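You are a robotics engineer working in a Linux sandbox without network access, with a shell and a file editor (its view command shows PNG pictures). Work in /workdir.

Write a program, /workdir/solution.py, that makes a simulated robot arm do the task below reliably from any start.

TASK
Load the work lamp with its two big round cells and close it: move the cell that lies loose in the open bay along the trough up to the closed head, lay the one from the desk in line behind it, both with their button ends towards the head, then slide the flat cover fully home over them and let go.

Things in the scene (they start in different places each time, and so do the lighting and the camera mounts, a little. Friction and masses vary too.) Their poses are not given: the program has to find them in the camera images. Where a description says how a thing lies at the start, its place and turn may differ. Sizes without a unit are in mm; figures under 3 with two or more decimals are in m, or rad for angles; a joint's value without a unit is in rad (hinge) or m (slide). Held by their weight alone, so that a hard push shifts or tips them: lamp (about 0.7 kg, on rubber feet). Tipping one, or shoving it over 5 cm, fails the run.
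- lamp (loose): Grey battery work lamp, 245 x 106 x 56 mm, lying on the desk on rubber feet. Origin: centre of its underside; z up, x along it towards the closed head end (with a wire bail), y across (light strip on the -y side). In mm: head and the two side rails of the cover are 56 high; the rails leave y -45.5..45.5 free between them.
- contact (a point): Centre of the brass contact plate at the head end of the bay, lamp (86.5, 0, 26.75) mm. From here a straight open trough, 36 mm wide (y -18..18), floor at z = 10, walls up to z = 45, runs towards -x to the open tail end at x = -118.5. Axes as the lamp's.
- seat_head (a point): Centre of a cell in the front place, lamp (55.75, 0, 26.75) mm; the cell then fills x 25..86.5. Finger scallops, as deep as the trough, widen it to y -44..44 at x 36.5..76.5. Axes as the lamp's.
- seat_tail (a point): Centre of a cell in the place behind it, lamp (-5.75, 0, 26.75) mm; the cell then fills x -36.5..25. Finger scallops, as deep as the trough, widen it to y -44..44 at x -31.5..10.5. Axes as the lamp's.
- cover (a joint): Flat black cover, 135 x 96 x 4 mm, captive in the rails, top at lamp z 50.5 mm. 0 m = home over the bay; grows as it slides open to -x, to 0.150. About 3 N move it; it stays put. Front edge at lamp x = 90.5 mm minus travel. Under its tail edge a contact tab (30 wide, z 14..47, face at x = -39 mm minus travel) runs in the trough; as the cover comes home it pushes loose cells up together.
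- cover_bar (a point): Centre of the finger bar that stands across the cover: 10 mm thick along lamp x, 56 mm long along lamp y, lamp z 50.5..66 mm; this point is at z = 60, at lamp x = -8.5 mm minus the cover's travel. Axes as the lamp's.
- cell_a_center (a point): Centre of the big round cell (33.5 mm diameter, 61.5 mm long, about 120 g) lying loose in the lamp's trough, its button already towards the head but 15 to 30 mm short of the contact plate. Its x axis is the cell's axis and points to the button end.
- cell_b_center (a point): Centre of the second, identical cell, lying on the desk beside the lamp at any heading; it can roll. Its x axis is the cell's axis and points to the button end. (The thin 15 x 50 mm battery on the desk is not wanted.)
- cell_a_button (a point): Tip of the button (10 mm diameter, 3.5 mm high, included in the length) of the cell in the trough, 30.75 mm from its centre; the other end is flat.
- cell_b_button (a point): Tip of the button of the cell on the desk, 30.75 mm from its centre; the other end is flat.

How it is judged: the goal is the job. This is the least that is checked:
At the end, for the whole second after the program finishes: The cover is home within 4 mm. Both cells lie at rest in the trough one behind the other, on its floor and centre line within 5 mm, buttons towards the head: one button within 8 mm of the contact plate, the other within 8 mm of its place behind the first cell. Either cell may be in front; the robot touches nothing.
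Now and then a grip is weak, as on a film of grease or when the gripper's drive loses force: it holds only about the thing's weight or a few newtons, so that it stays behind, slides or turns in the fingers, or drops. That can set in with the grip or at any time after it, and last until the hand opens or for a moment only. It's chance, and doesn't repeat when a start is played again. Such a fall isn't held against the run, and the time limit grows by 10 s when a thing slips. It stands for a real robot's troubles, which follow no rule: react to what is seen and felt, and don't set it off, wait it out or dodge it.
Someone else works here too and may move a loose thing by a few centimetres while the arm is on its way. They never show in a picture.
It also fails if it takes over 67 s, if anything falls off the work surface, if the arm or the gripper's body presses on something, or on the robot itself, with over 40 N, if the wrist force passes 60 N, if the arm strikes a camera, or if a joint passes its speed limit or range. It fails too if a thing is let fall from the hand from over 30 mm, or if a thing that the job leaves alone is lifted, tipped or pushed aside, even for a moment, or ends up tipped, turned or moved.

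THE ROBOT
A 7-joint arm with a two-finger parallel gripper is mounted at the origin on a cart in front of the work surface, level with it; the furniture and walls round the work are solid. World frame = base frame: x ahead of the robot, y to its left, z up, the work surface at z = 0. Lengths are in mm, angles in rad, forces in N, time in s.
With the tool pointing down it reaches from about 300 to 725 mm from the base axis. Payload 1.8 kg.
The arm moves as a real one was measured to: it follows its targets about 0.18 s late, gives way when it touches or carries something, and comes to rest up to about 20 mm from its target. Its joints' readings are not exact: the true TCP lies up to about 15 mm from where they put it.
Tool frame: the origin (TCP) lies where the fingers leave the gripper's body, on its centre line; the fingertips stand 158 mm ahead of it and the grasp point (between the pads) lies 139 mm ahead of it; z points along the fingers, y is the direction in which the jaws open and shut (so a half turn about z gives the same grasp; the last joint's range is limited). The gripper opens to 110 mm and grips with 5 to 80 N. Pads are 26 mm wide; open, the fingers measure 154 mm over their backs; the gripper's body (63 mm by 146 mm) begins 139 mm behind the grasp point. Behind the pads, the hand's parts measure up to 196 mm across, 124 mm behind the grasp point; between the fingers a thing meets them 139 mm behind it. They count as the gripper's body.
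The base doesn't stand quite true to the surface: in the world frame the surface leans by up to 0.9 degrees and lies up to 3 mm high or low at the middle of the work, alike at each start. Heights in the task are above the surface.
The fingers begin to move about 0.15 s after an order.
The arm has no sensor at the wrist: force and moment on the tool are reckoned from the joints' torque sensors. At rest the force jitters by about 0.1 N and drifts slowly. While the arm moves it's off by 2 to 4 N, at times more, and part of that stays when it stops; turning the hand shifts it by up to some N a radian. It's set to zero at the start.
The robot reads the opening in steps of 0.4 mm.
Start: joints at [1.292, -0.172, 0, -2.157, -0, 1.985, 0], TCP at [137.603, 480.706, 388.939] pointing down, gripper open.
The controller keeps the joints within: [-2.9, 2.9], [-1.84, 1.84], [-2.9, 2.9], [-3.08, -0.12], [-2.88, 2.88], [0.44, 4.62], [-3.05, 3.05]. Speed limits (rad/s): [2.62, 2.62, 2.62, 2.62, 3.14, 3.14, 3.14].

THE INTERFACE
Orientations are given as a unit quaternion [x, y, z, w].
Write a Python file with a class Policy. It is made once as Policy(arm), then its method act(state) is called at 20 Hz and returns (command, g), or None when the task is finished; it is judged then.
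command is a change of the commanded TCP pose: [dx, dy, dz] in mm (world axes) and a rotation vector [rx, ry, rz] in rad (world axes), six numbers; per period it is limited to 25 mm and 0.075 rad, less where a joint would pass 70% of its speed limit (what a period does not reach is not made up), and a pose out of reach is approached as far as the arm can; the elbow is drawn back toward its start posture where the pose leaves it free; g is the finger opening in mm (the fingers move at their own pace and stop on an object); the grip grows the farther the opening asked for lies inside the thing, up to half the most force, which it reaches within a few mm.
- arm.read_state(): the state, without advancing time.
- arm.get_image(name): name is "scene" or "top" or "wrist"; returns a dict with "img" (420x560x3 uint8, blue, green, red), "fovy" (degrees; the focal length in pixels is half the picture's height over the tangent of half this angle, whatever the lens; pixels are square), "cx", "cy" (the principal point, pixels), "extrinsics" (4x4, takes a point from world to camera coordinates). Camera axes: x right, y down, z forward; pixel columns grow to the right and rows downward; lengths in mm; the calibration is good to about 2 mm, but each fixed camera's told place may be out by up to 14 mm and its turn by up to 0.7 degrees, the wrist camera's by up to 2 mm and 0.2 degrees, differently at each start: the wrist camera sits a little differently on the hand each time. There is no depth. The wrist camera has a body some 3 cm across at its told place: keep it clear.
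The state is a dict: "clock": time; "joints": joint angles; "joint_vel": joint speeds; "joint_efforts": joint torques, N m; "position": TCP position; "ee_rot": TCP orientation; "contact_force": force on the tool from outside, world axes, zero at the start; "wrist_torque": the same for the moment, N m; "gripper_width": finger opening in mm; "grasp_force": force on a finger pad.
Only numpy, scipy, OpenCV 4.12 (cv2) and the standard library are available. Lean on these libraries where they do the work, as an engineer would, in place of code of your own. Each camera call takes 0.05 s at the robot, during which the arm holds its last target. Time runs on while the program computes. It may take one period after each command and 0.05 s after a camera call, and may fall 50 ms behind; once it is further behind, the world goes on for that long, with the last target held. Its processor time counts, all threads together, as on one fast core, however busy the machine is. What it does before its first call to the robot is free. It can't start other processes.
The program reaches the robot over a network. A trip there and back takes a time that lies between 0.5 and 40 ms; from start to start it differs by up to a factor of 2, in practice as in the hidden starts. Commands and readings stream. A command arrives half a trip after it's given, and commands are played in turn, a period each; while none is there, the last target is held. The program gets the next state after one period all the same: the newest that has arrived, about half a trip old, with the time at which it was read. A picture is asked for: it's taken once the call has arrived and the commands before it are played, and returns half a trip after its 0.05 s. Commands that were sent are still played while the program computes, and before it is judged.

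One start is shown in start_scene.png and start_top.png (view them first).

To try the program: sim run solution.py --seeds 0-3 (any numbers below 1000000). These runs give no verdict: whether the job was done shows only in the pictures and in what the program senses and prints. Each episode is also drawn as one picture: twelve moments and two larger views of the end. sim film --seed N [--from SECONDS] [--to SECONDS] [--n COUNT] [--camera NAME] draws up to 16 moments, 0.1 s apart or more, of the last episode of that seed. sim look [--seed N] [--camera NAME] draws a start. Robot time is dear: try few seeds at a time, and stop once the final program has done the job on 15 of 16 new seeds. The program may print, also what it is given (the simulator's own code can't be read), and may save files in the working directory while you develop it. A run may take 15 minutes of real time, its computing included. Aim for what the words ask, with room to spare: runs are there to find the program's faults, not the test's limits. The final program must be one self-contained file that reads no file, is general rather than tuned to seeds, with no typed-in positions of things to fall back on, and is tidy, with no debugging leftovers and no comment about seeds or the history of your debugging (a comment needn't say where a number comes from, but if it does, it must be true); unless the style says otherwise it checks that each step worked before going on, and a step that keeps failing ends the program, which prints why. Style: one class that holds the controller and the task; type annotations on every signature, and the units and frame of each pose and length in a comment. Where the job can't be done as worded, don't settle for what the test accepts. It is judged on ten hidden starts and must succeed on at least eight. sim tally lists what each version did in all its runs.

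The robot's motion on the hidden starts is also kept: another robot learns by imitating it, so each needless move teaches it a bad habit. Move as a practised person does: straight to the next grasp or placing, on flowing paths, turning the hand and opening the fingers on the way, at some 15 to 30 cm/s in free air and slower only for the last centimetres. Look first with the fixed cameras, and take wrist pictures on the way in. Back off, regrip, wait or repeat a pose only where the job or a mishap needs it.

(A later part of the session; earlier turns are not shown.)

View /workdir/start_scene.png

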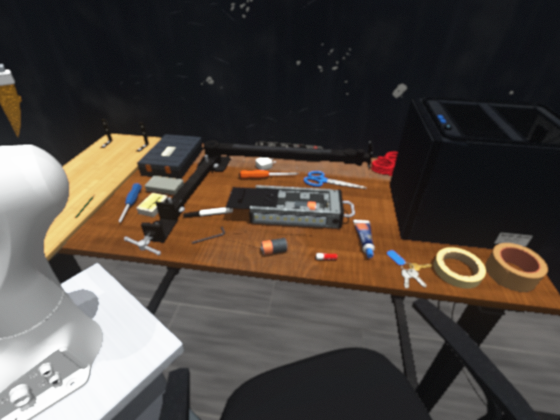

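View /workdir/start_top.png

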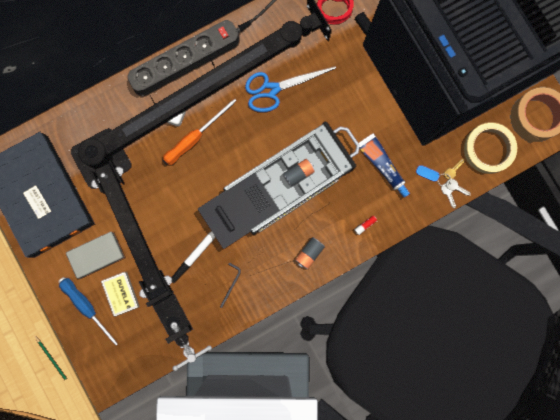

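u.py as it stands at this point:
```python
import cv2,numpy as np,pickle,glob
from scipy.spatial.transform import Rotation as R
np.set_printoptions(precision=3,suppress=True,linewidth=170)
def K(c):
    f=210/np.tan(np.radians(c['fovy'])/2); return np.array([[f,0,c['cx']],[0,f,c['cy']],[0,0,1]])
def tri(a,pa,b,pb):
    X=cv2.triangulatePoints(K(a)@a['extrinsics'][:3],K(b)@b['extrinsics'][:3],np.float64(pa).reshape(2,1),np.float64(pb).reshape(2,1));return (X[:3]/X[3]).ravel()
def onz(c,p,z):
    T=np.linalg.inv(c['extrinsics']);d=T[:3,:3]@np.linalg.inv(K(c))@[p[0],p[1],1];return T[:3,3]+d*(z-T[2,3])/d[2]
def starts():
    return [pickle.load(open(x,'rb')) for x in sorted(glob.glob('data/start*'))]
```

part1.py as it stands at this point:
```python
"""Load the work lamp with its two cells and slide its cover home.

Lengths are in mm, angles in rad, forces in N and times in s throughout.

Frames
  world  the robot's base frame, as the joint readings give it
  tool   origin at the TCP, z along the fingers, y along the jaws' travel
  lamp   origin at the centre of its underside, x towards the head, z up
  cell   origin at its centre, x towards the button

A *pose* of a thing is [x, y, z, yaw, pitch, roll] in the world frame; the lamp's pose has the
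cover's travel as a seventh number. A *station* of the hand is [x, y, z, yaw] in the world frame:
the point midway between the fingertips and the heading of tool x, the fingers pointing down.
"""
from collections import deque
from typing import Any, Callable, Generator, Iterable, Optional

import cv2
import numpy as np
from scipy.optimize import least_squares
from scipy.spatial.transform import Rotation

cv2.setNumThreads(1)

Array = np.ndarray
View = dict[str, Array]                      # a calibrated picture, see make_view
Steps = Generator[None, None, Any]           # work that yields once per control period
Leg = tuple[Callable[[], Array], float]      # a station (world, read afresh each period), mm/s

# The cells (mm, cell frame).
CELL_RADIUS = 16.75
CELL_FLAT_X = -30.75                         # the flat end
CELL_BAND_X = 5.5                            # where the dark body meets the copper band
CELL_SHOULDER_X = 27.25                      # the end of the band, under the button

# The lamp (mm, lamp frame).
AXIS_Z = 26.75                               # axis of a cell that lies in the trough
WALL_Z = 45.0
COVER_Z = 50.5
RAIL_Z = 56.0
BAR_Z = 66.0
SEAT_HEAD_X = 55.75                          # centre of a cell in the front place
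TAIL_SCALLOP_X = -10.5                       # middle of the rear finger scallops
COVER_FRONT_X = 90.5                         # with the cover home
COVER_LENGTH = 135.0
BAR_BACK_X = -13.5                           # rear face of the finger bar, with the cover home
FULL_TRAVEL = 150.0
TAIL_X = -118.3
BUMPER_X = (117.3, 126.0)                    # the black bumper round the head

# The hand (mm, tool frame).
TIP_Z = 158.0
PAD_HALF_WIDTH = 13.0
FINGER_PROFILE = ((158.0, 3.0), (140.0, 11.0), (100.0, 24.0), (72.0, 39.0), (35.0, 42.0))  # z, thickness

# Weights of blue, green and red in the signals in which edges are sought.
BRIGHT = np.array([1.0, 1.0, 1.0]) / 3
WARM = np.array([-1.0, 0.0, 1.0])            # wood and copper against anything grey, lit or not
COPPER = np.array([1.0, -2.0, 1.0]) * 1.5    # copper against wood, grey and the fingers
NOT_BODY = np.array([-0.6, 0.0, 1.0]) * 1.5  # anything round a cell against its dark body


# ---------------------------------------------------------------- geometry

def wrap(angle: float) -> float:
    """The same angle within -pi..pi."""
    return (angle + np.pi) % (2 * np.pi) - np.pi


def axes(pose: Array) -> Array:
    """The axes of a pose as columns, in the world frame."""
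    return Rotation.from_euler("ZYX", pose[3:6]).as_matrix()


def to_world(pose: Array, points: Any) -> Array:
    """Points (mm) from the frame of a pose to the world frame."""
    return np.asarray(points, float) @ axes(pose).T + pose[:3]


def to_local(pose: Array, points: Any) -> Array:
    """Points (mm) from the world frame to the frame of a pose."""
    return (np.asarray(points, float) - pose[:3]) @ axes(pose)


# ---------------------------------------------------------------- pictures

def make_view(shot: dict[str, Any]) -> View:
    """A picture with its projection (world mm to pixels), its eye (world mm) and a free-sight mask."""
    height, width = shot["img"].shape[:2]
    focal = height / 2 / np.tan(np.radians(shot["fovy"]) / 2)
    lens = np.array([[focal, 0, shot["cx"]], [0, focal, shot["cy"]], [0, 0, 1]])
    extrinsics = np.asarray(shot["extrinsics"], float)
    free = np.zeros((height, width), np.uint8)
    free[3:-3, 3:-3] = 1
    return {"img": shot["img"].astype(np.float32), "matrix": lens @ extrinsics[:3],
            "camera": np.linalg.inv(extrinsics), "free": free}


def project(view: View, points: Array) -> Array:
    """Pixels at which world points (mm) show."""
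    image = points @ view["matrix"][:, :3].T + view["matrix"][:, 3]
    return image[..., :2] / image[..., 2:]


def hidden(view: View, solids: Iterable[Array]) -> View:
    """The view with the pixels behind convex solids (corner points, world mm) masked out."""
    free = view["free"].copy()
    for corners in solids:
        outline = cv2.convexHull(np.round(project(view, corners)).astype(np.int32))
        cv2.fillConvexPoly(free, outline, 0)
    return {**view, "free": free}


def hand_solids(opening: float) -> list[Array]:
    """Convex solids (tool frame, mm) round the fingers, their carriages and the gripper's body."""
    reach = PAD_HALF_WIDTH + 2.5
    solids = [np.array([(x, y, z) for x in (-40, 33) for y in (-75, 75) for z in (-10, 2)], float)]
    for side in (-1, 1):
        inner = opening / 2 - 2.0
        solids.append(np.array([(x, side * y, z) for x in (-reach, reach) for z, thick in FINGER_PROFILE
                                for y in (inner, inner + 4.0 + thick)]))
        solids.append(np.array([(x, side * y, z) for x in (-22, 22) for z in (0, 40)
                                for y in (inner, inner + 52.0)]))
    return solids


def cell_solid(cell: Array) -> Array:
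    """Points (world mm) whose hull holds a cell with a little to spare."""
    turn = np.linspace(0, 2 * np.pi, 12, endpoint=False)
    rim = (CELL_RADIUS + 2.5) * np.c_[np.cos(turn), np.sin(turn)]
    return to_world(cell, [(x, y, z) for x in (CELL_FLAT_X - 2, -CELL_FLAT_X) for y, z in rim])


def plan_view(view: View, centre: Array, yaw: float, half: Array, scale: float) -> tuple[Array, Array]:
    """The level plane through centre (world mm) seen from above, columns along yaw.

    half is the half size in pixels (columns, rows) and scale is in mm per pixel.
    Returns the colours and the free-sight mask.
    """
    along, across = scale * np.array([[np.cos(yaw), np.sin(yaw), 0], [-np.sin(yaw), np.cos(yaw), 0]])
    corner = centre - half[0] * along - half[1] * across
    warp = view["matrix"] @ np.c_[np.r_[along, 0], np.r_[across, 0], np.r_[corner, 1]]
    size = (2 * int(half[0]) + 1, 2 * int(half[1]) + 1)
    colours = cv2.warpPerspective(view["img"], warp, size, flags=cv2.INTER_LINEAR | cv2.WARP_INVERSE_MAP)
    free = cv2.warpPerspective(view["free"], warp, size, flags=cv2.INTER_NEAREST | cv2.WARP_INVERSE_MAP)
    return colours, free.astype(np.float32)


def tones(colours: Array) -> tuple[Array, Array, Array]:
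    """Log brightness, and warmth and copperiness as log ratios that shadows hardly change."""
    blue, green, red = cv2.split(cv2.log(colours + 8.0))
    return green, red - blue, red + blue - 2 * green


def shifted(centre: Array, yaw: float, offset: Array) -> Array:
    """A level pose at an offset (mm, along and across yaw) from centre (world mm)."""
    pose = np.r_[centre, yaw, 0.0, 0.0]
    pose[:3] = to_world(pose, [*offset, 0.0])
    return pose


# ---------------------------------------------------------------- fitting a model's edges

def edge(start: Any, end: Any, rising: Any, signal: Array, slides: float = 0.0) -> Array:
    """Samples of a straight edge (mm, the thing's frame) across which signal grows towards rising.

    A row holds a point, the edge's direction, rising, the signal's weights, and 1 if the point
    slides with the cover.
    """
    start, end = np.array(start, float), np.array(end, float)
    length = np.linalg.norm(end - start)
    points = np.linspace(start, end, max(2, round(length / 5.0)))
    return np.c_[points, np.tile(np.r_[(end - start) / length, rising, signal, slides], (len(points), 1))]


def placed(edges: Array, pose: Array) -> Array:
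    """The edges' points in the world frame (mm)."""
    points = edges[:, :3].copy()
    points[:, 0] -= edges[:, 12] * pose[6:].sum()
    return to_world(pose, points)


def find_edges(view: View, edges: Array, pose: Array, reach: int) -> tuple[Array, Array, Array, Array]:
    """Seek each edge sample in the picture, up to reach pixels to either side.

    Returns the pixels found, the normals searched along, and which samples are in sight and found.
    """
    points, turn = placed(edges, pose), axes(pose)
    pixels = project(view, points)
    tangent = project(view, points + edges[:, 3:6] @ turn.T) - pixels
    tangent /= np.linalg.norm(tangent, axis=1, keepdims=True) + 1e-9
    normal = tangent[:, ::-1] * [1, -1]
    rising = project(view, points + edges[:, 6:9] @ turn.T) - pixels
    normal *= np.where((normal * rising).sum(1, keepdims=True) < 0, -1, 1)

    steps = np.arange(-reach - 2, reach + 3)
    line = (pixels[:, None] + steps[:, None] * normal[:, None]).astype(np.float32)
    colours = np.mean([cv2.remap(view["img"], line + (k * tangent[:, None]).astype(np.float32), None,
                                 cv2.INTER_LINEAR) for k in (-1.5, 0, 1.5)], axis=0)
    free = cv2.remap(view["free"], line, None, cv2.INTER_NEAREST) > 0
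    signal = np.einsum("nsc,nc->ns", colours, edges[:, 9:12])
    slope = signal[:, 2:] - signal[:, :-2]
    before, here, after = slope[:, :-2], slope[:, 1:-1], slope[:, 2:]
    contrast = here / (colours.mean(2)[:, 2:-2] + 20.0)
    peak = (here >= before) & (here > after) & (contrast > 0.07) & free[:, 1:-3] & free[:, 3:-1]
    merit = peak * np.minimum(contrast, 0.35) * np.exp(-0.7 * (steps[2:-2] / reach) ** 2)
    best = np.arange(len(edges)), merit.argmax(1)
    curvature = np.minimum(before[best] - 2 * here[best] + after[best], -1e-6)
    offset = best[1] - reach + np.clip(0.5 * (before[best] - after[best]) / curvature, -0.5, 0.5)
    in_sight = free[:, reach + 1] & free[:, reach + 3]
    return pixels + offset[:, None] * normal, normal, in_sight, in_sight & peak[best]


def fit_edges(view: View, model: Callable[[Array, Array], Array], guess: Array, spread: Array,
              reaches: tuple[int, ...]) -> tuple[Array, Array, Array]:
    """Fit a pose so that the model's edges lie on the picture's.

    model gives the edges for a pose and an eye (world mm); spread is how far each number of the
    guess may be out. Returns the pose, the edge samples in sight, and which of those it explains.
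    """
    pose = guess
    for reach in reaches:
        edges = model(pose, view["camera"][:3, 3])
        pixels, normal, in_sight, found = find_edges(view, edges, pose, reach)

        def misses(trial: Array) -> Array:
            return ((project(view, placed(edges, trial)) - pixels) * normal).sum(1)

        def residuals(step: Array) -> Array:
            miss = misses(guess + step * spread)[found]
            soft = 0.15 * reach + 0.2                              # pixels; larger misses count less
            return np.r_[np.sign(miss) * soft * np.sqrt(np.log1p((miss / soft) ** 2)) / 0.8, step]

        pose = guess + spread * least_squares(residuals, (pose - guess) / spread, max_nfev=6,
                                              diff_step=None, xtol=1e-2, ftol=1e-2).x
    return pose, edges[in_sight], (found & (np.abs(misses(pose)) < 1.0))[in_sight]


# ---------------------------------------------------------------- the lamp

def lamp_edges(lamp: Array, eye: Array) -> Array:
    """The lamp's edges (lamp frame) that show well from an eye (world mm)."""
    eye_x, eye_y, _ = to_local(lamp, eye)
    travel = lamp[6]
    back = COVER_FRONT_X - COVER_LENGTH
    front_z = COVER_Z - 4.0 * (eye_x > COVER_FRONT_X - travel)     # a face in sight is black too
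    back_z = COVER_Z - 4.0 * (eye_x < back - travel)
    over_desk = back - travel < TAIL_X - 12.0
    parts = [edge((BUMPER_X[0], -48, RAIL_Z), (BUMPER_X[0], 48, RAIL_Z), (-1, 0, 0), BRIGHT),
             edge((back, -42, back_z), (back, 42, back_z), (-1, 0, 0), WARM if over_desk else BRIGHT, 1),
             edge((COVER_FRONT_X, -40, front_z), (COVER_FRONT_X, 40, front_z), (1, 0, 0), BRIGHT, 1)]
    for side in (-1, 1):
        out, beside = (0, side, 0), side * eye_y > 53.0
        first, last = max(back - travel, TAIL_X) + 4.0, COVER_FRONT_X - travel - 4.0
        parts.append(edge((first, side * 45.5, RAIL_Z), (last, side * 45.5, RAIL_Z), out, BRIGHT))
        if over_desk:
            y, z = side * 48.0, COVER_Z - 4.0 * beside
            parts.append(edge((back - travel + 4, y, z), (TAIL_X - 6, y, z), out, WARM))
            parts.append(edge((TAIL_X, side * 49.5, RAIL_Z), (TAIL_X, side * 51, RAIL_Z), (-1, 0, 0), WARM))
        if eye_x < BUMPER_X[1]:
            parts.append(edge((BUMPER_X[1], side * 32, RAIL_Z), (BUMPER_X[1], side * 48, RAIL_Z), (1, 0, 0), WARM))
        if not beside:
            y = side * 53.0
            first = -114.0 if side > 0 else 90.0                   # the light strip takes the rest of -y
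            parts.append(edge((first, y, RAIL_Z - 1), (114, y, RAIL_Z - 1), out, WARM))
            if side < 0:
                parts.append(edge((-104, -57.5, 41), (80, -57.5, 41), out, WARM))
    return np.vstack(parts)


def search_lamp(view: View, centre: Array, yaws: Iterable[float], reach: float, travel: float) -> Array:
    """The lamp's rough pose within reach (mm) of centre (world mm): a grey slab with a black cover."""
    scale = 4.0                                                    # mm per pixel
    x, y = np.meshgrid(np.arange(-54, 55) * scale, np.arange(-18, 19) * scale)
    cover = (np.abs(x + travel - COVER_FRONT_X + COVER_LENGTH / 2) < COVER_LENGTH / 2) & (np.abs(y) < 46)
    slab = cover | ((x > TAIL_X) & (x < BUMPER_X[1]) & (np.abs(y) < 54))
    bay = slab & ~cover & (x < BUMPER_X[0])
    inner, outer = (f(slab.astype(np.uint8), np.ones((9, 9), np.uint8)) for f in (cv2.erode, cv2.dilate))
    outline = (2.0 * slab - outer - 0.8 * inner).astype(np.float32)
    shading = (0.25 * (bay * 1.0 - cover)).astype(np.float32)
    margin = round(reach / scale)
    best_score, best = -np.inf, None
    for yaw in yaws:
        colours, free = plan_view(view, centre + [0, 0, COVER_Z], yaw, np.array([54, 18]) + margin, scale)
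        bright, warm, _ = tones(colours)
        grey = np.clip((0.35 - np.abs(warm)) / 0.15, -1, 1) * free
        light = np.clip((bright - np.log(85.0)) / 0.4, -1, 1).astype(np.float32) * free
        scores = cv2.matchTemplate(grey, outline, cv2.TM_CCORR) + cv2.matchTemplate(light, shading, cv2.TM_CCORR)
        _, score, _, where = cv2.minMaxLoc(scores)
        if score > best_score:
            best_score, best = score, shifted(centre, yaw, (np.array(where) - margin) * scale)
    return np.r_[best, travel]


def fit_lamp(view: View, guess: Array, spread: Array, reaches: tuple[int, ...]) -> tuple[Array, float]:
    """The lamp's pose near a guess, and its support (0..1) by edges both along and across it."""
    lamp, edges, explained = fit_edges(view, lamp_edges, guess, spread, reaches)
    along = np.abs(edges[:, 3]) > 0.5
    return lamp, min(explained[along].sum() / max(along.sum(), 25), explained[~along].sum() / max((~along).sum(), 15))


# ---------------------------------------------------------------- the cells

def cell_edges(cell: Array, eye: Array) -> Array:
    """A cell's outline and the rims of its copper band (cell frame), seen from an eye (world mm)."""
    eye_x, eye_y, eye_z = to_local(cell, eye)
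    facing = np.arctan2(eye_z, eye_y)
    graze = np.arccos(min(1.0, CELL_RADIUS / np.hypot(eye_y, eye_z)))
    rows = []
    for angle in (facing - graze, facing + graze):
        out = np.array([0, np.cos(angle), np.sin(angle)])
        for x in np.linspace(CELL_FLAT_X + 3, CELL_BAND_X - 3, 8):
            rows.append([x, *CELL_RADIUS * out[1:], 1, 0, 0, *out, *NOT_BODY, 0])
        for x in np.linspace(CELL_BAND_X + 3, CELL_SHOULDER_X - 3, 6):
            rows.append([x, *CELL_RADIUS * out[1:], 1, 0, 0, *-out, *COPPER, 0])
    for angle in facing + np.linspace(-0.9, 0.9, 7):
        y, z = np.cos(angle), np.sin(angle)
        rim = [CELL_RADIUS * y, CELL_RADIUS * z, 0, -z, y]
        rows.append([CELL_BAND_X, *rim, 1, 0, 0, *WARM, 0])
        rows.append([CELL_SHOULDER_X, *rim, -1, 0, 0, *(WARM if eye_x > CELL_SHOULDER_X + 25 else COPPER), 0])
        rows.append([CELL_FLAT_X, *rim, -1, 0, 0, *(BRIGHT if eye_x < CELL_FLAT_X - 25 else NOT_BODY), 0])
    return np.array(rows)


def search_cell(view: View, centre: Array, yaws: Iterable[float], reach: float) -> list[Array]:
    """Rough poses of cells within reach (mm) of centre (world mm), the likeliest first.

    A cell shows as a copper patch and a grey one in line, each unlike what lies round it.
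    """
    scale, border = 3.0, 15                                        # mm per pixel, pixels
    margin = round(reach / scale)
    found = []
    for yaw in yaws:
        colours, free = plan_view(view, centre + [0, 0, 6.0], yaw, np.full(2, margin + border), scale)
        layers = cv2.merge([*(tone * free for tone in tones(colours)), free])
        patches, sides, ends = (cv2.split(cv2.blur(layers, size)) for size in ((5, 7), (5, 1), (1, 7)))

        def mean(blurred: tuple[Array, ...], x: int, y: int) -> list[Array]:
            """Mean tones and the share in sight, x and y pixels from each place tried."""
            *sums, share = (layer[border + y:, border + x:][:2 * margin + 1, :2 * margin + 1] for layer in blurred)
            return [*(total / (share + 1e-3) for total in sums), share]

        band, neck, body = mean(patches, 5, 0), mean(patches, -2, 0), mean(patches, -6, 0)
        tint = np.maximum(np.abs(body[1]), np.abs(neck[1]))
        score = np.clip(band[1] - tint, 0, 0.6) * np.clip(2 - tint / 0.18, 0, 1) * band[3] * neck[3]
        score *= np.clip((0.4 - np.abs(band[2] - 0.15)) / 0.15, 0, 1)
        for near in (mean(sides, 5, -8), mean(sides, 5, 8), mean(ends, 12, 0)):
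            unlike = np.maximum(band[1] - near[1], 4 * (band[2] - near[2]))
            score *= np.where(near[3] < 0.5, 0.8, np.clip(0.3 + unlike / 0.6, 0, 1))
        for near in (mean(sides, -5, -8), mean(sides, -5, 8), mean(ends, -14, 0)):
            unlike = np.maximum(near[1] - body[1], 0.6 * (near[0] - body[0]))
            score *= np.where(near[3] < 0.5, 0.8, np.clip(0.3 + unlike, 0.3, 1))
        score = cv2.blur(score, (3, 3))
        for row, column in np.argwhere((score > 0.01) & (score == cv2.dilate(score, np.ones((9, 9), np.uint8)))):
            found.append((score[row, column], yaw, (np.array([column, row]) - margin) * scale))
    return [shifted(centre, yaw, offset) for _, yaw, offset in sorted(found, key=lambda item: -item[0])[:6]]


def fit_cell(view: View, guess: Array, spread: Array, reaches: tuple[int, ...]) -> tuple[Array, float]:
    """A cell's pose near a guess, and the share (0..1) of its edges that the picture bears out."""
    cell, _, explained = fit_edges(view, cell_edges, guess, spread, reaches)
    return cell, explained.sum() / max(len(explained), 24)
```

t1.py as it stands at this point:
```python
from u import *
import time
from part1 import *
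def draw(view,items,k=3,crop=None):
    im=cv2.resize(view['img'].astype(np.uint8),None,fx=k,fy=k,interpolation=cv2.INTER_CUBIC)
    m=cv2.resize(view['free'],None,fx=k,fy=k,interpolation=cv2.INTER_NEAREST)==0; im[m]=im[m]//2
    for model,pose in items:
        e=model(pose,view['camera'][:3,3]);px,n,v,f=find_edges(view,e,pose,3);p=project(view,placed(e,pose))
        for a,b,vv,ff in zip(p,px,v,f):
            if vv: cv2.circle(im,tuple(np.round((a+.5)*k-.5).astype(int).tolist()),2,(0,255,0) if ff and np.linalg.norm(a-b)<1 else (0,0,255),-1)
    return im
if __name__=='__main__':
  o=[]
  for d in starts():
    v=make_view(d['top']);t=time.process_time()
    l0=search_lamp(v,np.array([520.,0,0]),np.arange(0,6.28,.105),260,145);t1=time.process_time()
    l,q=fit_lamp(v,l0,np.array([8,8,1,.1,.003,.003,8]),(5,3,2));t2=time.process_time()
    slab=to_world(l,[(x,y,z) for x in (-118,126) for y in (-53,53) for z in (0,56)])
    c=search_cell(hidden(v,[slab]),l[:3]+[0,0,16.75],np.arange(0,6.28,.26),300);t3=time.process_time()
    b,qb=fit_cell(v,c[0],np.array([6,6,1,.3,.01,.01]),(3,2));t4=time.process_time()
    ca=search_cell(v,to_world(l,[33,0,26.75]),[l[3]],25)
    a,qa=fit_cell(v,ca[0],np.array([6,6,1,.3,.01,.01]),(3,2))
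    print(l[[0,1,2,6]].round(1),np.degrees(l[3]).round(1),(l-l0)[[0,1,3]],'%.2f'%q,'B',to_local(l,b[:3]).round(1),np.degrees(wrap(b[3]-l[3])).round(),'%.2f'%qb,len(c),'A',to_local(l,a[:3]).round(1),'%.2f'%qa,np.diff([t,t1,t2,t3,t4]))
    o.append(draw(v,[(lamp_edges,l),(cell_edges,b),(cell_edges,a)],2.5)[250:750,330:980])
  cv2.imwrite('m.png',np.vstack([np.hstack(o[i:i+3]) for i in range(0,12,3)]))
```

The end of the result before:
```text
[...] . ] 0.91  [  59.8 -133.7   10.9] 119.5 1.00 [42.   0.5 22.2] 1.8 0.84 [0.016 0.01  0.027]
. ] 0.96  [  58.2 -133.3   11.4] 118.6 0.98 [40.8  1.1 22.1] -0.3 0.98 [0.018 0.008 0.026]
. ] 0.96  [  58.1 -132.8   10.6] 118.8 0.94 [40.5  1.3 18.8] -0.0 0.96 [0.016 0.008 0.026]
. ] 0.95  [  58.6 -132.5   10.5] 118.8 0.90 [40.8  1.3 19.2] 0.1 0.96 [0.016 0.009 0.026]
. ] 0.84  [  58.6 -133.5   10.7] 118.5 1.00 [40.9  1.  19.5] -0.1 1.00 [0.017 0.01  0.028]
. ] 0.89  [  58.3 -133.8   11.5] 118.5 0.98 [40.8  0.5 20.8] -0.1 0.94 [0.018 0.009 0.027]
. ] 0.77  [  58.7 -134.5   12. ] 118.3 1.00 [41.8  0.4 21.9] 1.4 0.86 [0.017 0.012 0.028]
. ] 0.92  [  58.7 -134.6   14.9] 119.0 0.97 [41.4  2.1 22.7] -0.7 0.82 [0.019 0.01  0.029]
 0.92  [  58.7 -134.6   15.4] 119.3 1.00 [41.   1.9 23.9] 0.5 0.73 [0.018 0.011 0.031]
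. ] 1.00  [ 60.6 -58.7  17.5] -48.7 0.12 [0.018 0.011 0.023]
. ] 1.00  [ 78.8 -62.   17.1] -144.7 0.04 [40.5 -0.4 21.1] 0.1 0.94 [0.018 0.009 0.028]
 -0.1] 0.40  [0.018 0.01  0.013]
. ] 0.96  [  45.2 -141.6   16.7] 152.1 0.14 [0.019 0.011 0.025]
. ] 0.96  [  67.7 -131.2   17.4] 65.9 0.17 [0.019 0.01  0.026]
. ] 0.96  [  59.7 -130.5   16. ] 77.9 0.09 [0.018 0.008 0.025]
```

```bash
cd /workdir; python3 - <<'E'
s=open('part1.py').read()
s=s.replace("for x in (-40, 33) for y in (-75, 75) for z in (-10, 2)","for x in (-32, 23) for y in (-75, 75) for z in (-10, 0)")
s=s.replace("for x in (-22, 22) for z in (0, 40)","for x in (-17, 17) for z in (0, 42)")
s=s.replace("""max_nfev=6,
                                              diff_step=None, xtol=1e-2, ftol=1e-2).x""","""method="lm",
                                              xtol=1e-3, ftol=1e-3, max_nfev=60).x""")
open('part1.py','w').write(s)
E
cat > part2.py <<'E'


def find_cell(view: View, guesses: Iterable[Array], spread: Array) -> Steps:
    """The pose (world) that the picture bears out best, from any of the guesses, or None."""
    best, best_support = None, 0.62
    for count, guess in enumerate(guesses, 1):
        cell, support = fit_cell(view, guess, spread, (6, 3, 2))
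        if support > best_support:
            best, best_support = cell, support
        if best_support > 0.85:
            break
        if count % 3 == 0:
            yield
    return best


def lamp_solid(lamp: Array) -> Array:
    """The corners (world mm) of the lamp's body."""
    return to_world(lamp, [(x, y, z) for x in (TAIL_X, BUMPER_X[1]) for y in (-53, 53) for z in (0, RAIL_Z)])


def lamp_height(lamp: Array, points: Array) -> Array:
    """How high (mm above the desk) the lamp stands under world points (mm); 0 beside it."""
    x, y, _ = to_local(lamp, points).T
    y, on_cover = np.abs(y), x + lamp[6]
    body = (x > TAIL_X) & (x < BUMPER_X[1]) & (y < 57)
    hollow = (x < 86.5) & ((y < 18) | ((y < 44) & ((np.abs(x - TAIL_SCALLOP_X) < 21) | (np.abs(x - 56.5) < 20))))
    return np.select([(np.abs(on_cover - BAR_BACK_X - 5) < 5) & (y < 28),
                      body & ((y > 45.5) | (x > COVER_FRONT_X)),
                      (on_cover < COVER_FRONT_X) & (on_cover > COVER_FRONT_X - COVER_LENGTH) & (y < 48),
                      body & hollow, body], [BAR_Z, RAIL_Z, COVER_Z, AXIS_Z - CELL_RADIUS, WALL_Z], 0.0)


# ---------------------------------------------------------------- the controller and the task

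PERIOD = 0.05
LAG = 0.22                                   # s from a command to the arm's being there
SMOOTHING = np.hanning(9)[1:-1] / np.hanning(9).sum()
FAST, NEAR, SLOW = 270.0, 130.0, 55.0        # mm/s: in free air, closing in, the last centimetres
TURN_RATE = 1.35                             # rad/s
TURN_RANGE = 2.75                            # rad of the last joint that the task may use
GRIP_DEPTH = 11.0                            # mm from a held cell's axis down to the fingertips
CLEAR_Z = 82.0                               # mm, a fingertip height that clears the whole lamp
ROUND_CELL, GRIPPING, LETTING_GO = 58.0, 26.0, 43.0    # finger openings, mm
TRIES = 4


class Policy:
    """Follows routes of hand stations, and runs the task as a generator, one step each period."""

    def __init__(self, arm: Any) -> None:
        self.arm = arm
        self.state = arm.read_state()
        self.opening = float(self.state["gripper_width"])          # mm, as ordered
        self.turn = Rotation.from_quat(self.state["ee_rot"])       # commanded tool axes, world
        self.position = np.array(self.state["position"], float)    # commanded TCP, world mm
        self.station = np.r_[self.position + self.turn.apply([0, 0, TIP_Z]), self.turn.as_euler("ZYX")[0]]
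        self.route: deque[Leg] = deque()
        self.lead = self.station.copy()                            # runs along the route
        self.trail = deque([self.lead] * len(SMOOTHING), len(SMOOTHING))
        self.history = deque([np.r_[self.state["clock"], self.lead]], 12)
        self.trim = np.zeros(6)                                    # learnt offset: world mm, rad
        self.error = np.zeros(3)                                   # fingertips short of their due, world mm
        self.pictured = -np.inf                                    # clock at the last wrist picture

        tool = np.eye(4)
        tool[:3, :3], tool[:3, 3] = self.turn.as_matrix(), self.position
        self.mount = np.asarray(arm.get_image("wrist")["extrinsics"]) @ tool   # tool to camera

        self.lamp = np.zeros(7)                                    # pose, world
        self.front_x = 0.0                                         # the front cell's centre, lamp x, mm
        self.cell = np.zeros(6)                                    # the second cell's pose, world
        self.grip = np.zeros(6)                                    # its pose in the hand's frame
        self.task = self.load_lamp()

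    def act(self, state: dict[str, Any]) -> Optional[tuple[Array, float]]:
        """One control period: a step of the task, then a step along the route."""
        self.state = state
        turn = Rotation.from_quat(state["ee_rot"])
        yaw = self.station[3] + wrap(turn.as_euler("ZYX")[0] - self.station[3])
        self.station = np.r_[state["position"] + turn.apply([0, 0, TIP_Z]), yaw]
        try:
            next(self.task)
        except StopIteration:
            return None
        except RuntimeError as trouble:
            print(f"Stopped: {trouble}.")
            return None
        return self.steer(turn), self.opening

    # ------------------------------------------------------------ motion

    def follow(self, *legs: Leg) -> None:
        """Replace the route. The hand flows through its stations and stays with the last."""
        self.route = deque(legs)

    def advance(self) -> Array:
        """Move the lead a period along the route; returns the smoothed station (world)."""
        left = PERIOD
        while self.route:
            goal, speed = self.route[0]
            way = goal() - self.lead
            needed = max(np.linalg.norm(way[:3]) / speed, abs(way[3]) / TURN_RATE, 1e-9)
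            self.lead = self.lead + way * min(1.0, left / needed)
            left -= needed
            if left <= 0 or len(self.route) == 1:
                break
            self.route.popleft()
        self.trail.append(self.lead)
        return SMOOTHING @ np.array(self.trail)

    def steer(self, turn: Rotation) -> Array:
        """This period's command. An integrator takes up the arm's friction and sag."""
        def down(yaw: float) -> Rotation:
            return Rotation.from_euler("ZX", [yaw, np.pi])

        clock = self.state["clock"]
        past = np.array(self.history)
        due, later = (np.array([np.interp(t, past[:, 0], column) for column in past.T[1:]])
                      for t in (clock - LAG, clock - LAG + 0.1))
        pace = np.abs(later - due) / 0.1
        self.error = due[:3] - self.station[:3]
        error = np.r_[self.error, (down(due[3]) * turn.inv()).as_rotvec()]
        trust = 1 / (1 + (np.linalg.norm(pace[:3]) / 150.0) ** 2 + (pace[3] / 0.8) ** 2)
        limit = np.repeat([14.0, 0.06], 3)
        self.trim = np.clip(self.trim + 2.6 * PERIOD * trust * error, -limit, limit)
        offset = self.trim + 0.35 * trust * np.clip(error, -limit, limit)

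        station = self.advance()
        self.history.append(np.r_[clock, station])
        wanted = Rotation.from_rotvec(offset[3:]) * down(station[3])
        shift = station[:3] + offset[:3] - wanted.apply([0, 0, TIP_Z]) - self.position
        spin = (wanted * self.turn.inv()).as_rotvec()
        shift *= min(1.0, 24.0 / (np.linalg.norm(shift) + 1e-9))
        spin *= min(1.0, 0.074 / (np.linalg.norm(spin) + 1e-9))
        self.position = self.position + shift
        self.turn = Rotation.from_rotvec(spin) * self.turn
        return np.r_[shift, spin]

    def wait(self, done: Callable[[], bool], patience: float) -> Steps:
        """Carry on until done; returns False if that takes longer than patience (s)."""
        deadline = self.state["clock"] + patience
        while not done():
            if self.state["clock"] > deadline:
                return False
            yield
        return True

    def at_lamp(self, x: float, y: float, z: float, yaw: float) -> Array:
        """The station (world) at a point of the lamp (lamp frame, mm), along it and near a yaw."""
        return np.r_[to_world(self.lamp, [x, y, z]), yaw + wrap(2 * (self.lamp[3] - yaw)) / 2]

    def tips(self) -> Array:
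        """Where the fingertips are in the lamp frame (mm)."""
        return to_local(self.lamp, self.station[:3])

    def rise(self, height: float, speed: float = NEAR) -> list[Leg]:
        """The leg straight up to a height (mm above the desk), unless the hand is there already."""
        station = self.lead + [0, 0, height - to_local(self.lamp, self.lead[:3])[2], 0]
        return [(lambda: station, speed)] if station[2] > self.lead[2] else []

    @staticmethod
    def reachable(yaw: float, place: Array) -> list[float]:
        """The hand's yaws, whole turns from yaw, that its last joint allows at a place (world mm)."""
        bearing = np.arctan2(place[1], place[0])
        yaw = bearing + wrap(yaw - bearing)
        return [yaw] if abs(yaw - bearing) < TURN_RANGE else []

    def close_in(self, way: list[Leg], goal: Callable[[], Array], hover: float, slack: float,
                 look: Callable[[], Steps], fine: Callable[[], bool] = lambda: True) -> Steps:
        """Go by a way to hover (mm) over a goal (world station), looking at it on the way in.

        Returns True when a fresh picture shows the hand within slack (mm) of the goal's plumb line,
        False when the goal can't be made out or fine no longer holds.
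        """
        self.follow(*way, (lambda: goal() + [0, 0, hover + 35.0, 0], FAST), (lambda: goal() + [0, 0, hover, 0], NEAR))
        deadline, misses, settled = self.state["clock"] + 10.0, 0, False
        while self.state["clock"] < deadline and misses < 4 and fine():
            off = self.station - goal()
            aside = np.linalg.norm(off[:2])
            if settled and aside < slack + 0.12 * (off[2] - hover) and abs(off[3]) < 0.05 and off[2] < hover + 28.0:
                return True
            if len(self.route) <= 2 and aside < 90.0 and abs(off[3]) < 0.9 and self.state["clock"] > self.pictured + 0.4:
                before = goal()
                seen = yield from look()
                settled = seen and aside < 25.0 and np.linalg.norm((goal() - before)[:2]) < 4.0
                misses = 0 if seen else misses + (aside < 25.0)
            else:
                yield
        return False

    def lower(self, goal: Callable[[], Array], look: Optional[Callable[[], Steps]] = None,
              fine: Callable[[], bool] = lambda: True) -> Steps:
        """Go down to a goal (world station); returns whether the hand got there.

        A last look on the way makes sure that the goal has stayed put.
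        """
        self.follow((lambda: goal() + [0, 0, min(12.0, self.lead[2] - goal()[2]), 0], 0.7 * NEAR), (goal, SLOW))
        start, idle = goal(), self.state["contact_force"][2]
        deadline = self.state["clock"] + 3.0
        while self.state["clock"] < deadline and fine():
            height = self.station[2] - goal()[2]
            if height < 2.0:
                return True
            if self.state["contact_force"][2] - idle > 9.0:
                return height < 5.0
            if look and self.state["clock"] > self.pictured + 0.45:
                yield from look()
                look = None
                if np.linalg.norm((goal() - start)[:2]) > 7.0:
                    return False
            yield
        return False

    def push(self, start: Array, touch_x: float, end_x: Callable[[], float]) -> Steps:
        """Push along the lamp with the fingertips until they are at end_x or are held up.

        start is their station (lamp frame); touch_x and end_x are lamp x, in mm.
        """
        def at(x: float) -> Array:
            return self.at_lamp(x, *start[1:])

        self.follow((lambda: at(min(touch_x + 3.0, end_x())), SLOW),
                    (lambda: at(max(end_x() - 12.0, min(touch_x + 3.0, end_x()))), NEAR if end_x() - touch_x > 50 else SLOW),
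                    (lambda: at(end_x() + 2.0), 0.7 * SLOW))
        passed: deque[float] = deque(maxlen=6)
        deadline = self.state["clock"] + 5.0
        while self.state["clock"] < deadline and self.tips()[0] < end_x() + 0.5:
            passed.append(self.tips()[0])
            short = self.error @ axes(self.lamp)[:, 0]
            if short > 14.0 or (len(self.route) == 1 and short > 1.0 and len(passed) == 6 and np.ptp(passed) < 0.8):
                break
            yield

    # ------------------------------------------------------------ seeing

    def photograph(self) -> Steps:
        """A wrist view with the hand masked out; its "hand" is the fingertips' pose (world), z up."""
        shot = self.arm.get_image("wrist")
        openings = (self.state["gripper_width"], self.arm.read_state()["gripper_width"])
        self.pictured = self.state["clock"]
        yield
        view = make_view(shot)
        tool = view["camera"] @ self.mount
        view["hand"] = np.r_[tool[:3] @ [0, 0, TIP_Z, 1], Rotation.from_matrix(tool[:3, :3] * [1, -1, -1]).as_euler("ZYX")]
        return hidden(view, [solid @ tool[:3, :3].T + tool[:3, 3] for width in openings for solid in hand_solids(width)])

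    def survey(self) -> Steps:
        """Find the lamp and both cells from above, anywhere in the arm's reach."""
        for _ in range(TRIES):
            view = make_view(self.arm.get_image("top"))
            middle = np.array([*(view["camera"][:2, 3] - view["camera"][:2, 2] * view["camera"][2, 3] / view["camera"][2, 2]), 0.0])
            rough = search_lamp(view, middle, np.arange(0, 2 * np.pi, 0.11), 260.0, 0.95 * FULL_TRAVEL)
            self.lamp, support = fit_lamp(view, rough, np.array([8, 8, 1, 0.1, 0.003, 0.003, 8]), (6, 3, 2))
            if support > 0.55 and (yield from self.see_front_cell(view, 25.0, 33.0)):
                if (yield from self.see_loose_cell(view, self.lamp[:3], 280.0)):
                    return
            yield
        raise RuntimeError("the top camera doesn't show the lamp and both cells")

    def see_lamp(self, view: View, travel_spread: float = 1.0) -> Steps:
        """Update the lamp's pose from a wrist view, seeking it afresh if it has been moved."""
        spread = np.array([5, 5, 3, 0.04, 0.008, 0.008, travel_spread])
        level = self.lamp * [1, 1, 1, 1, 0, 0, 1]
        lamp, support = fit_lamp(view, level, spread, (7, 4, 2))
        if support < 0.7:
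            yield
            rough = search_lamp(view, level[:3], level[3] + np.linspace(-0.42, 0.42, 13), 80.0, level[6])
            yield
            other, other_support = fit_lamp(view, rough, spread, (7, 4, 2))
            if other_support > support + 0.1:
                lamp, support = other, other_support
        if support > 0.5:
            self.lamp = lamp
        return support > 0.5

    def trough_cell(self, view: View, x: float, reach: float) -> Steps:
        """The lamp x (mm) of a cell that lies in the trough, button first, within reach of x; or None."""
        centre = to_world(self.lamp, [x, 0, AXIS_Z])
        guesses = [np.r_[centre, self.lamp[3:6]], *search_cell(view, centre, [self.lamp[3]], reach)[:2]]
        cell = yield from find_cell(view, guesses, np.array([6, 6, 1.5, 0.05, 0.02, 0.01]))
        if cell is None:
            return None
        seen_x, y, z = to_local(self.lamp, cell[:3])
        lies = abs(y) < 4.0 and abs(z - AXIS_Z) < 6.0 and abs(wrap(cell[3] - self.lamp[3])) < 0.12
        return seen_x if lies and abs(seen_x - x) < reach + 5.0 else None

    def see_front_cell(self, view: View, reach: float, near_x: float) -> Steps:
        """Update the front cell's place, sought within reach of near_x (lamp x, mm)."""
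        x = yield from self.trough_cell(view, near_x, reach)
        if x is not None:
            self.front_x = x
        return x is not None

    def see_loose_cell(self, view: View, near: Array, reach: float) -> Steps:
        """Update the second cell's pose, sought on the desk within reach (mm) of near (world mm)."""
        view = hidden(view, [lamp_solid(self.lamp)])
        centre = to_world(self.lamp, [*to_local(self.lamp, near)[:2], CELL_RADIUS])
        spread = np.array([6, 6, 1.5, 0.3, 0.01, 0.01])
        cell = yield from find_cell(view, [np.r_[centre, self.cell[3], 0, 0]], spread)
        if cell is None:
            yield
            guesses = search_cell(view, centre, np.arange(0, 2 * np.pi, np.pi / 12), reach)
            yield
            cell = yield from find_cell(view, guesses, spread)
        if cell is not None:
            self.cell = cell
        return cell is not None

    def holding(self) -> bool:
        """Whether the jaws are stopped by a cell."""
        return abs(self.state["gripper_width"] - 2 * CELL_RADIUS) < 3.0

    def held_cell(self, view: View) -> Array:
        """The pose (world) in which the held cell is expected in a wrist view."""
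        turn = Rotation.from_matrix(axes(view["hand"]) @ axes(self.grip))
        return np.r_[to_world(view["hand"], self.grip[:3]), turn.as_euler("ZYX")]

    def see_grip(self, view: View) -> Steps:
        """Update how the cell sits between the fingers."""
        guess = self.held_cell(view)
        guesses = [guess + [0, 0, 0, 0, tilt, 0] for tilt in (0.0, 0.35, -0.35, 0.7, -0.7)]
        cell = yield from find_cell(view, guesses, np.array([3, 3, 2, 0.01, 0.06, 0.01]))
        if cell is not None:
            turn = Rotation.from_matrix(axes(view["hand"]).T @ axes(cell))
            self.grip = np.r_[to_local(view["hand"], cell[:3]), turn.as_euler("ZYX")[:2], 0.0]
        return cell is not None

    # ------------------------------------------------------------ the task

    def load_lamp(self) -> Steps:
        """The whole job."""
        yield from self.survey()
        yield from self.seat_front_cell()
        for _ in range(TRIES):
            if (yield from self.pick_cell()) and (yield from self.lay_cell()):
                break
            raise RuntimeError("dev")
        else:
            raise RuntimeError("the second cell could not be laid in the trough")
        yield from self.close_cover()

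    def seat_front_cell(self) -> Steps:
        """Push the cell in the trough up to the head with the closed fingers."""
        depth, end_x = AXIS_Z, SEAT_HEAD_X + CELL_FLAT_X - PAD_HALF_WIDTH

        def start() -> Array:
            """Behind the cell, midway to the cover if that is near (lamp frame)."""
            flat_x, cover_x = self.front_x + CELL_FLAT_X, COVER_FRONT_X - self.lamp[6]
            return np.array([max(flat_x - PAD_HALF_WIDTH - 8.0, (flat_x + cover_x) / 2), 0.0, depth, yaw])

        def goal() -> Array:
            return self.at_lamp(*start())

        def look() -> Steps:
            view = yield from self.photograph()
            self.opening = 0.0
            return (yield from self.see_lamp(view)) and (yield from self.see_front_cell(view, 25.0, self.front_x))

        yaw = (self.reachable(self.lamp[3], self.lamp) or self.reachable(self.lamp[3] + np.pi, self.lamp))[0]
        way = [(lambda: goal() + [*(0.12 * (self.history[0][1:3] - goal()[:2])), 115.0, 0], FAST)]
        for _ in range(TRIES):
            if (yield from self.close_in(way, goal, 38.0, 3.0, look)) and (yield from self.lower(goal, look)):
                yield from self.push(start(), self.front_x + CELL_FLAT_X - PAD_HALF_WIDTH, lambda: end_x)
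                self.follow((lambda: self.at_lamp(end_x - 5.0, 0, depth + 12.0, yaw), NEAR),
                            (lambda: self.at_lamp(end_x - 8.0, 0, RAIL_Z + 8.0, yaw), NEAR))
                view = yield from self.photograph()
                yield from self.see_lamp(view)
                if (yield from self.see_front_cell(view, 25.0, SEAT_HEAD_X)) and self.front_x > SEAT_HEAD_X - 2.5:
                    return
            way = self.rise(CLEAR_Z)
        raise RuntimeError("the cell in the trough could not be pushed up to the head")

    def pick_cell(self) -> Steps:
        """Grasp the second cell across its middle; returns whether the jaws hold it."""
        def plan() -> tuple[float, float]:
            """The yaw to grasp at that turns the hand least, and the cell's heading in the hand."""
            options = [(abs(grasp - self.lead[3]) + abs(lay - grasp) + 0.3 * flip, grasp, flip)
                       for flip in (0.0, np.pi) for grasp in self.reachable(self.cell[3] + flip, self.cell)
                       for lay in self.reachable(self.lamp[3] + flip, self.lamp)]
            if not options:
                raise RuntimeError("the hand can't turn far enough to lay the cell")
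            return min(options)[1:]

        def goal() -> Array:
            return np.r_[self.cell[:3] - [0, 0, GRIP_DEPTH], yaw + wrap(2 * (self.cell[3] - yaw)) / 2]

        def look() -> Steps:
            view = yield from self.photograph()
            yield from self.see_lamp(view)
            return (yield from self.see_loose_cell(view, self.cell[:3], 70.0))

        yaw, _ = plan()
        out = list(self.route) if len(self.route) > 1 else []
        way = [*out, (lambda: self.at_lamp(*self.tips()[:2], CLEAR_Z, self.lead[3]), FAST)] if False else out + self.rise(CLEAR_Z)
        self.follow(*way, (lambda: goal() + [0, 0, 75.0, 0], FAST))
        yield from self.wait(lambda: self.tips()[2] > RAIL_Z, 2.0)
        self.opening = ROUND_CELL
        if not ((yield from self.close_in(list(self.route)[:-1], goal, 40.0, 4.0, look)) and (yield from self.lower(goal, look))):
            return False
        self.opening = GRIPPING
        yield from self.wait(lambda: self.state["gripper_width"] < 2 * CELL_RADIUS + 3.0 and self.state["grasp_force"] > 10.0, 0.9)
        flip = np.pi * (abs(wrap(self.cell[3] - self.station[3])) > np.pi / 2)
        self.grip = np.array([0.0, 0.0, self.cell[2] - self.station[2], flip, 0.0, 0.0])
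        return self.holding()

    def lay_cell(self) -> Steps:
        """Carry the held cell to the place behind the first, and let go; returns whether it lies there."""
        def goal() -> Array:
            gap_middle = (COVER_FRONT_X - self.lamp[6] + self.front_x + CELL_FLAT_X) / 2
            station = self.at_lamp(max(gap_middle, TAIL_SCALLOP_X - 1.0), 0.0, AXIS_Z, yaw)
            station[:3] -= Rotation.from_euler("z", station[3]).apply(self.grip[:3])
            return station

        def look() -> Steps:
            view = yield from self.photograph()
            gripped = yield from self.see_grip(view)
            yield
            return (yield from self.see_lamp(hidden(view, [cell_solid(self.held_cell(view))]))) and gripped

        yaw = self.reachable(self.lamp[3] - np.pi * round(self.grip[3] / np.pi), self.lamp)[0]
        lifted = self.lead + [0, 0, 45.0, 0]
        way = [(lambda: lifted, NEAR),
               (lambda: np.r_[0.75 * lifted[:2] + 0.25 * goal()[:2], goal()[2] + 68.0, 0.6 * lifted[3] + 0.4 * yaw], FAST)]
        if not ((yield from self.close_in(way, goal, 38.0, 1.5, look, self.holding)) and (yield from self.lower(goal, look, self.holding))):
            return False
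        self.opening = LETTING_GO
        yield from self.wait(lambda: self.state["gripper_width"] > LETTING_GO - 4.0, 1.0)
        self.follow(*self.rise(CLEAR_Z))
        yield from self.wait(lambda: self.tips()[2] > 22.0, 1.0)
        view = yield from self.photograph()
        yield from self.see_lamp(view)
        return (yield from self.trough_cell(view, TAIL_SCALLOP_X, 12.0)) is not None

    def close_cover(self) -> Steps:
        """Push the cover home by its bar with both fingertips, and lift the hand clear."""
        yaw, end_x, height = self.lead[3], BAR_BACK_X - PAD_HALF_WIDTH, COVER_Z + 5.0

        def start() -> Array:
            return np.array([end_x - self.lamp[6] - 8.0, 0.0, height, yaw])

        def goal() -> Array:
            return self.at_lamp(*start())

        def look() -> Steps:
            self.opening = 30.0
            return (yield from self.see_lamp((yield from self.photograph())))

        for _ in range(TRIES):
            if (yield from self.close_in(self.rise(CLEAR_Z), goal, 20.0, 4.0, look)) and (yield from self.lower(goal)):
                yield from self.push(start(), end_x - self.lamp[6], lambda: end_x)
                reached = min(self.tips()[0], end_x)
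                self.lamp[6] = end_x - reached
                self.follow((lambda: self.at_lamp(reached - 8.0, 0, height + 8.0, yaw), NEAR),
                            (lambda: self.at_lamp(reached - 15.0, 0, 135.0, yaw), FAST))
                yield from self.wait(lambda: self.tips()[2] > CLEAR_Z, 1.5)
                self.opening = 80.0
                yield from self.wait(lambda: self.tips()[2] > 128.0, 1.5)
                if (yield from self.see_lamp((yield from self.photograph()), 5.0)) and self.lamp[6] < 2.0:
                    return
        raise RuntimeError("the cover could not be pushed home")
E
cat > devtail.py <<'E'


import pickle, os, time
_Base = Policy
class Policy(_Base):
    def __init__(self, arm):
        self.log=[]; self.pics=[]; self.ev=[]
        me=self
        class A:
            def read_state(s): return arm.read_state()
            def get_image(s,n):
                im=arm.get_image(n); me.pics.append(dict(name=n,shot=im,clock=me.state['clock'],width=me.state['gripper_width'],fits=[])); return im
        for n in ('fit_lamp','fit_cell'):
            def mk(n,f):
                def g(view,guess,spread,reaches):
                    r=f(view,guess,spread,reaches); me.pics[-1]['fits'].append((n,guess.copy(),spread,r[0].copy(),r[1],np.packbits(view['free']))); return r
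                return g
            globals()[n]=mk(n,globals().setdefault('_'+n,globals()[n]))
        super().__init__(A())
    def act(self, state):
        t=time.process_time()
        try: r=super().act(state)
        except Exception:
            import traceback; print(traceback.format_exc()); r=None
        g=self.task; names=[]
        while g is not None and g.gi_frame is not None:
            names.append(g.gi_frame.f_code.co_name); g=g.gi_yieldfrom
        self.log.append(dict(s=state,st=self.station.copy(),lead=self.lead.copy(),err=self.error.copy(),trim=self.trim.copy(),lamp=self.lamp.copy(),cell=self.cell.copy(),grip=self.grip.copy(),fx=self.front_x,g=self.opening,ph=names[1:3],cpu=time.process_time()-t,cmd=None if r is None else r[0]))
        if r is None or state['clock']>64:
            os.makedirs('runs',exist_ok=True); k='%06d'%(int(time.time()*1000)%1000000)
            ph=[]
            for l in self.log:
                if l['ph'] and (not ph or ph[-1][0]!=l['ph'][0]): ph.append((l['ph'][0],l['s']['clock']))
            print('LOG',k,' '.join('%s@%.1f'%p for p in ph),'front %.1f travel %.1f'%(self.front_x,self.lamp[6]))
            pickle.dump(dict(log=self.log,pics=self.pics,mount=self.mount),open('runs/%s.pkl'%k,'wb'))
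            return None
        return r
E
cat > mk.sh <<'E'
cat part1.py part2.py > solution.py; cat solution.py devtail.py > dev.py
E
cat > show.py <<'E'
import sys,os
from t1 import draw
from u import *
from solution import *
def load(k): return pickle.load(open('runs/%s.pkl'%k,'rb'))
def trace(d,a=0,b=99,step=3):
    for l in d['log'][::step]:
        s=l['s']
        if a<=s['clock']<=b:
            A=axes(l['lamp'])
            print('%5.2f'%s['clock'],'/'.join(l['ph']).ljust(26),to_local(l['lamp'],l['st'][:3]).round(1),'%6.1f'%np.degrees(wrap(l['st'][3]-l['lamp'][3])),'e',(l['err']@A).round(1),'tr',(l['trim'][:3]@A).round(1),'F',(s['contact_force']@A).round(1),'w %.1f %.0f'%(s['gripper_width'],s['grasp_force']))
def fits(d,a=0,b=99):
    o=[]
    for p in d['pics']:
        if not p['fits'] or not a<=p['clock']<=b: continue
        L=[l for l in d['log'] if l['s']['clock']>p['clock']+.3];L=(L[0] if L else d['log'][-1])['lamp']
        v=make_view(p['shot']);it=[];s=''
        for n,g,sp,r,q,fr in p['fits']:
            if n=='fit_lamp': s+=' L%s%s %.2f'%(r[[0,1,2,6]].round(1),np.degrees([wrap(r[3]),*r[4:6]]).round(1),q);v['free']=np.unpackbits(fr).reshape(420,560)
            else: s+=(' C%s%s %.2f'%(to_local(L,r[:3]).round(1),np.degrees([wrap(r[3]-L[3]),r[4]]).round(),q) if q>.5 else ' c%.2f'%q)
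            if q>.5: it.append((lamp_edges if n=='fit_lamp' else cell_edges,r))
        print('%5.2f'%p['clock'],s);v['free']=v['free']*0+1
        im=draw(v,it,1);cv2.putText(im,'%.2f'%p['clock'],(5,410),0,.8,(0,255,255),2);o.append(im[:,40:520])
    o+=[o[0]*0]*(-len(o)%4)
    cv2.imwrite('m.png',np.vstack([np.hstack(o[i:i+4]) for i in range(0,len(o),4)]))
if __name__=='__main__':
    d=load(sys.argv[1]);a=[float(x) for x in sys.argv[3:5]]
    if 't' in sys.argv[2]: trace(d,*a,step=1 if 'T' in sys.argv[2] else 3)
    if 'f' in sys.argv[2]: fits(d,*a)
    print('cpu',sorted(round(l['cpu'],3) for l in d['log'])[-8:])
E
sed -i 's/,2,(0,255,0)/,2 if k>1 else 1,(0,255,0)/' t1.py
sh mk.sh; sim run dev.py --seeds 0-0; python3 show.py $(ls -t runs | head -1 | cut -c1-6) tf
```

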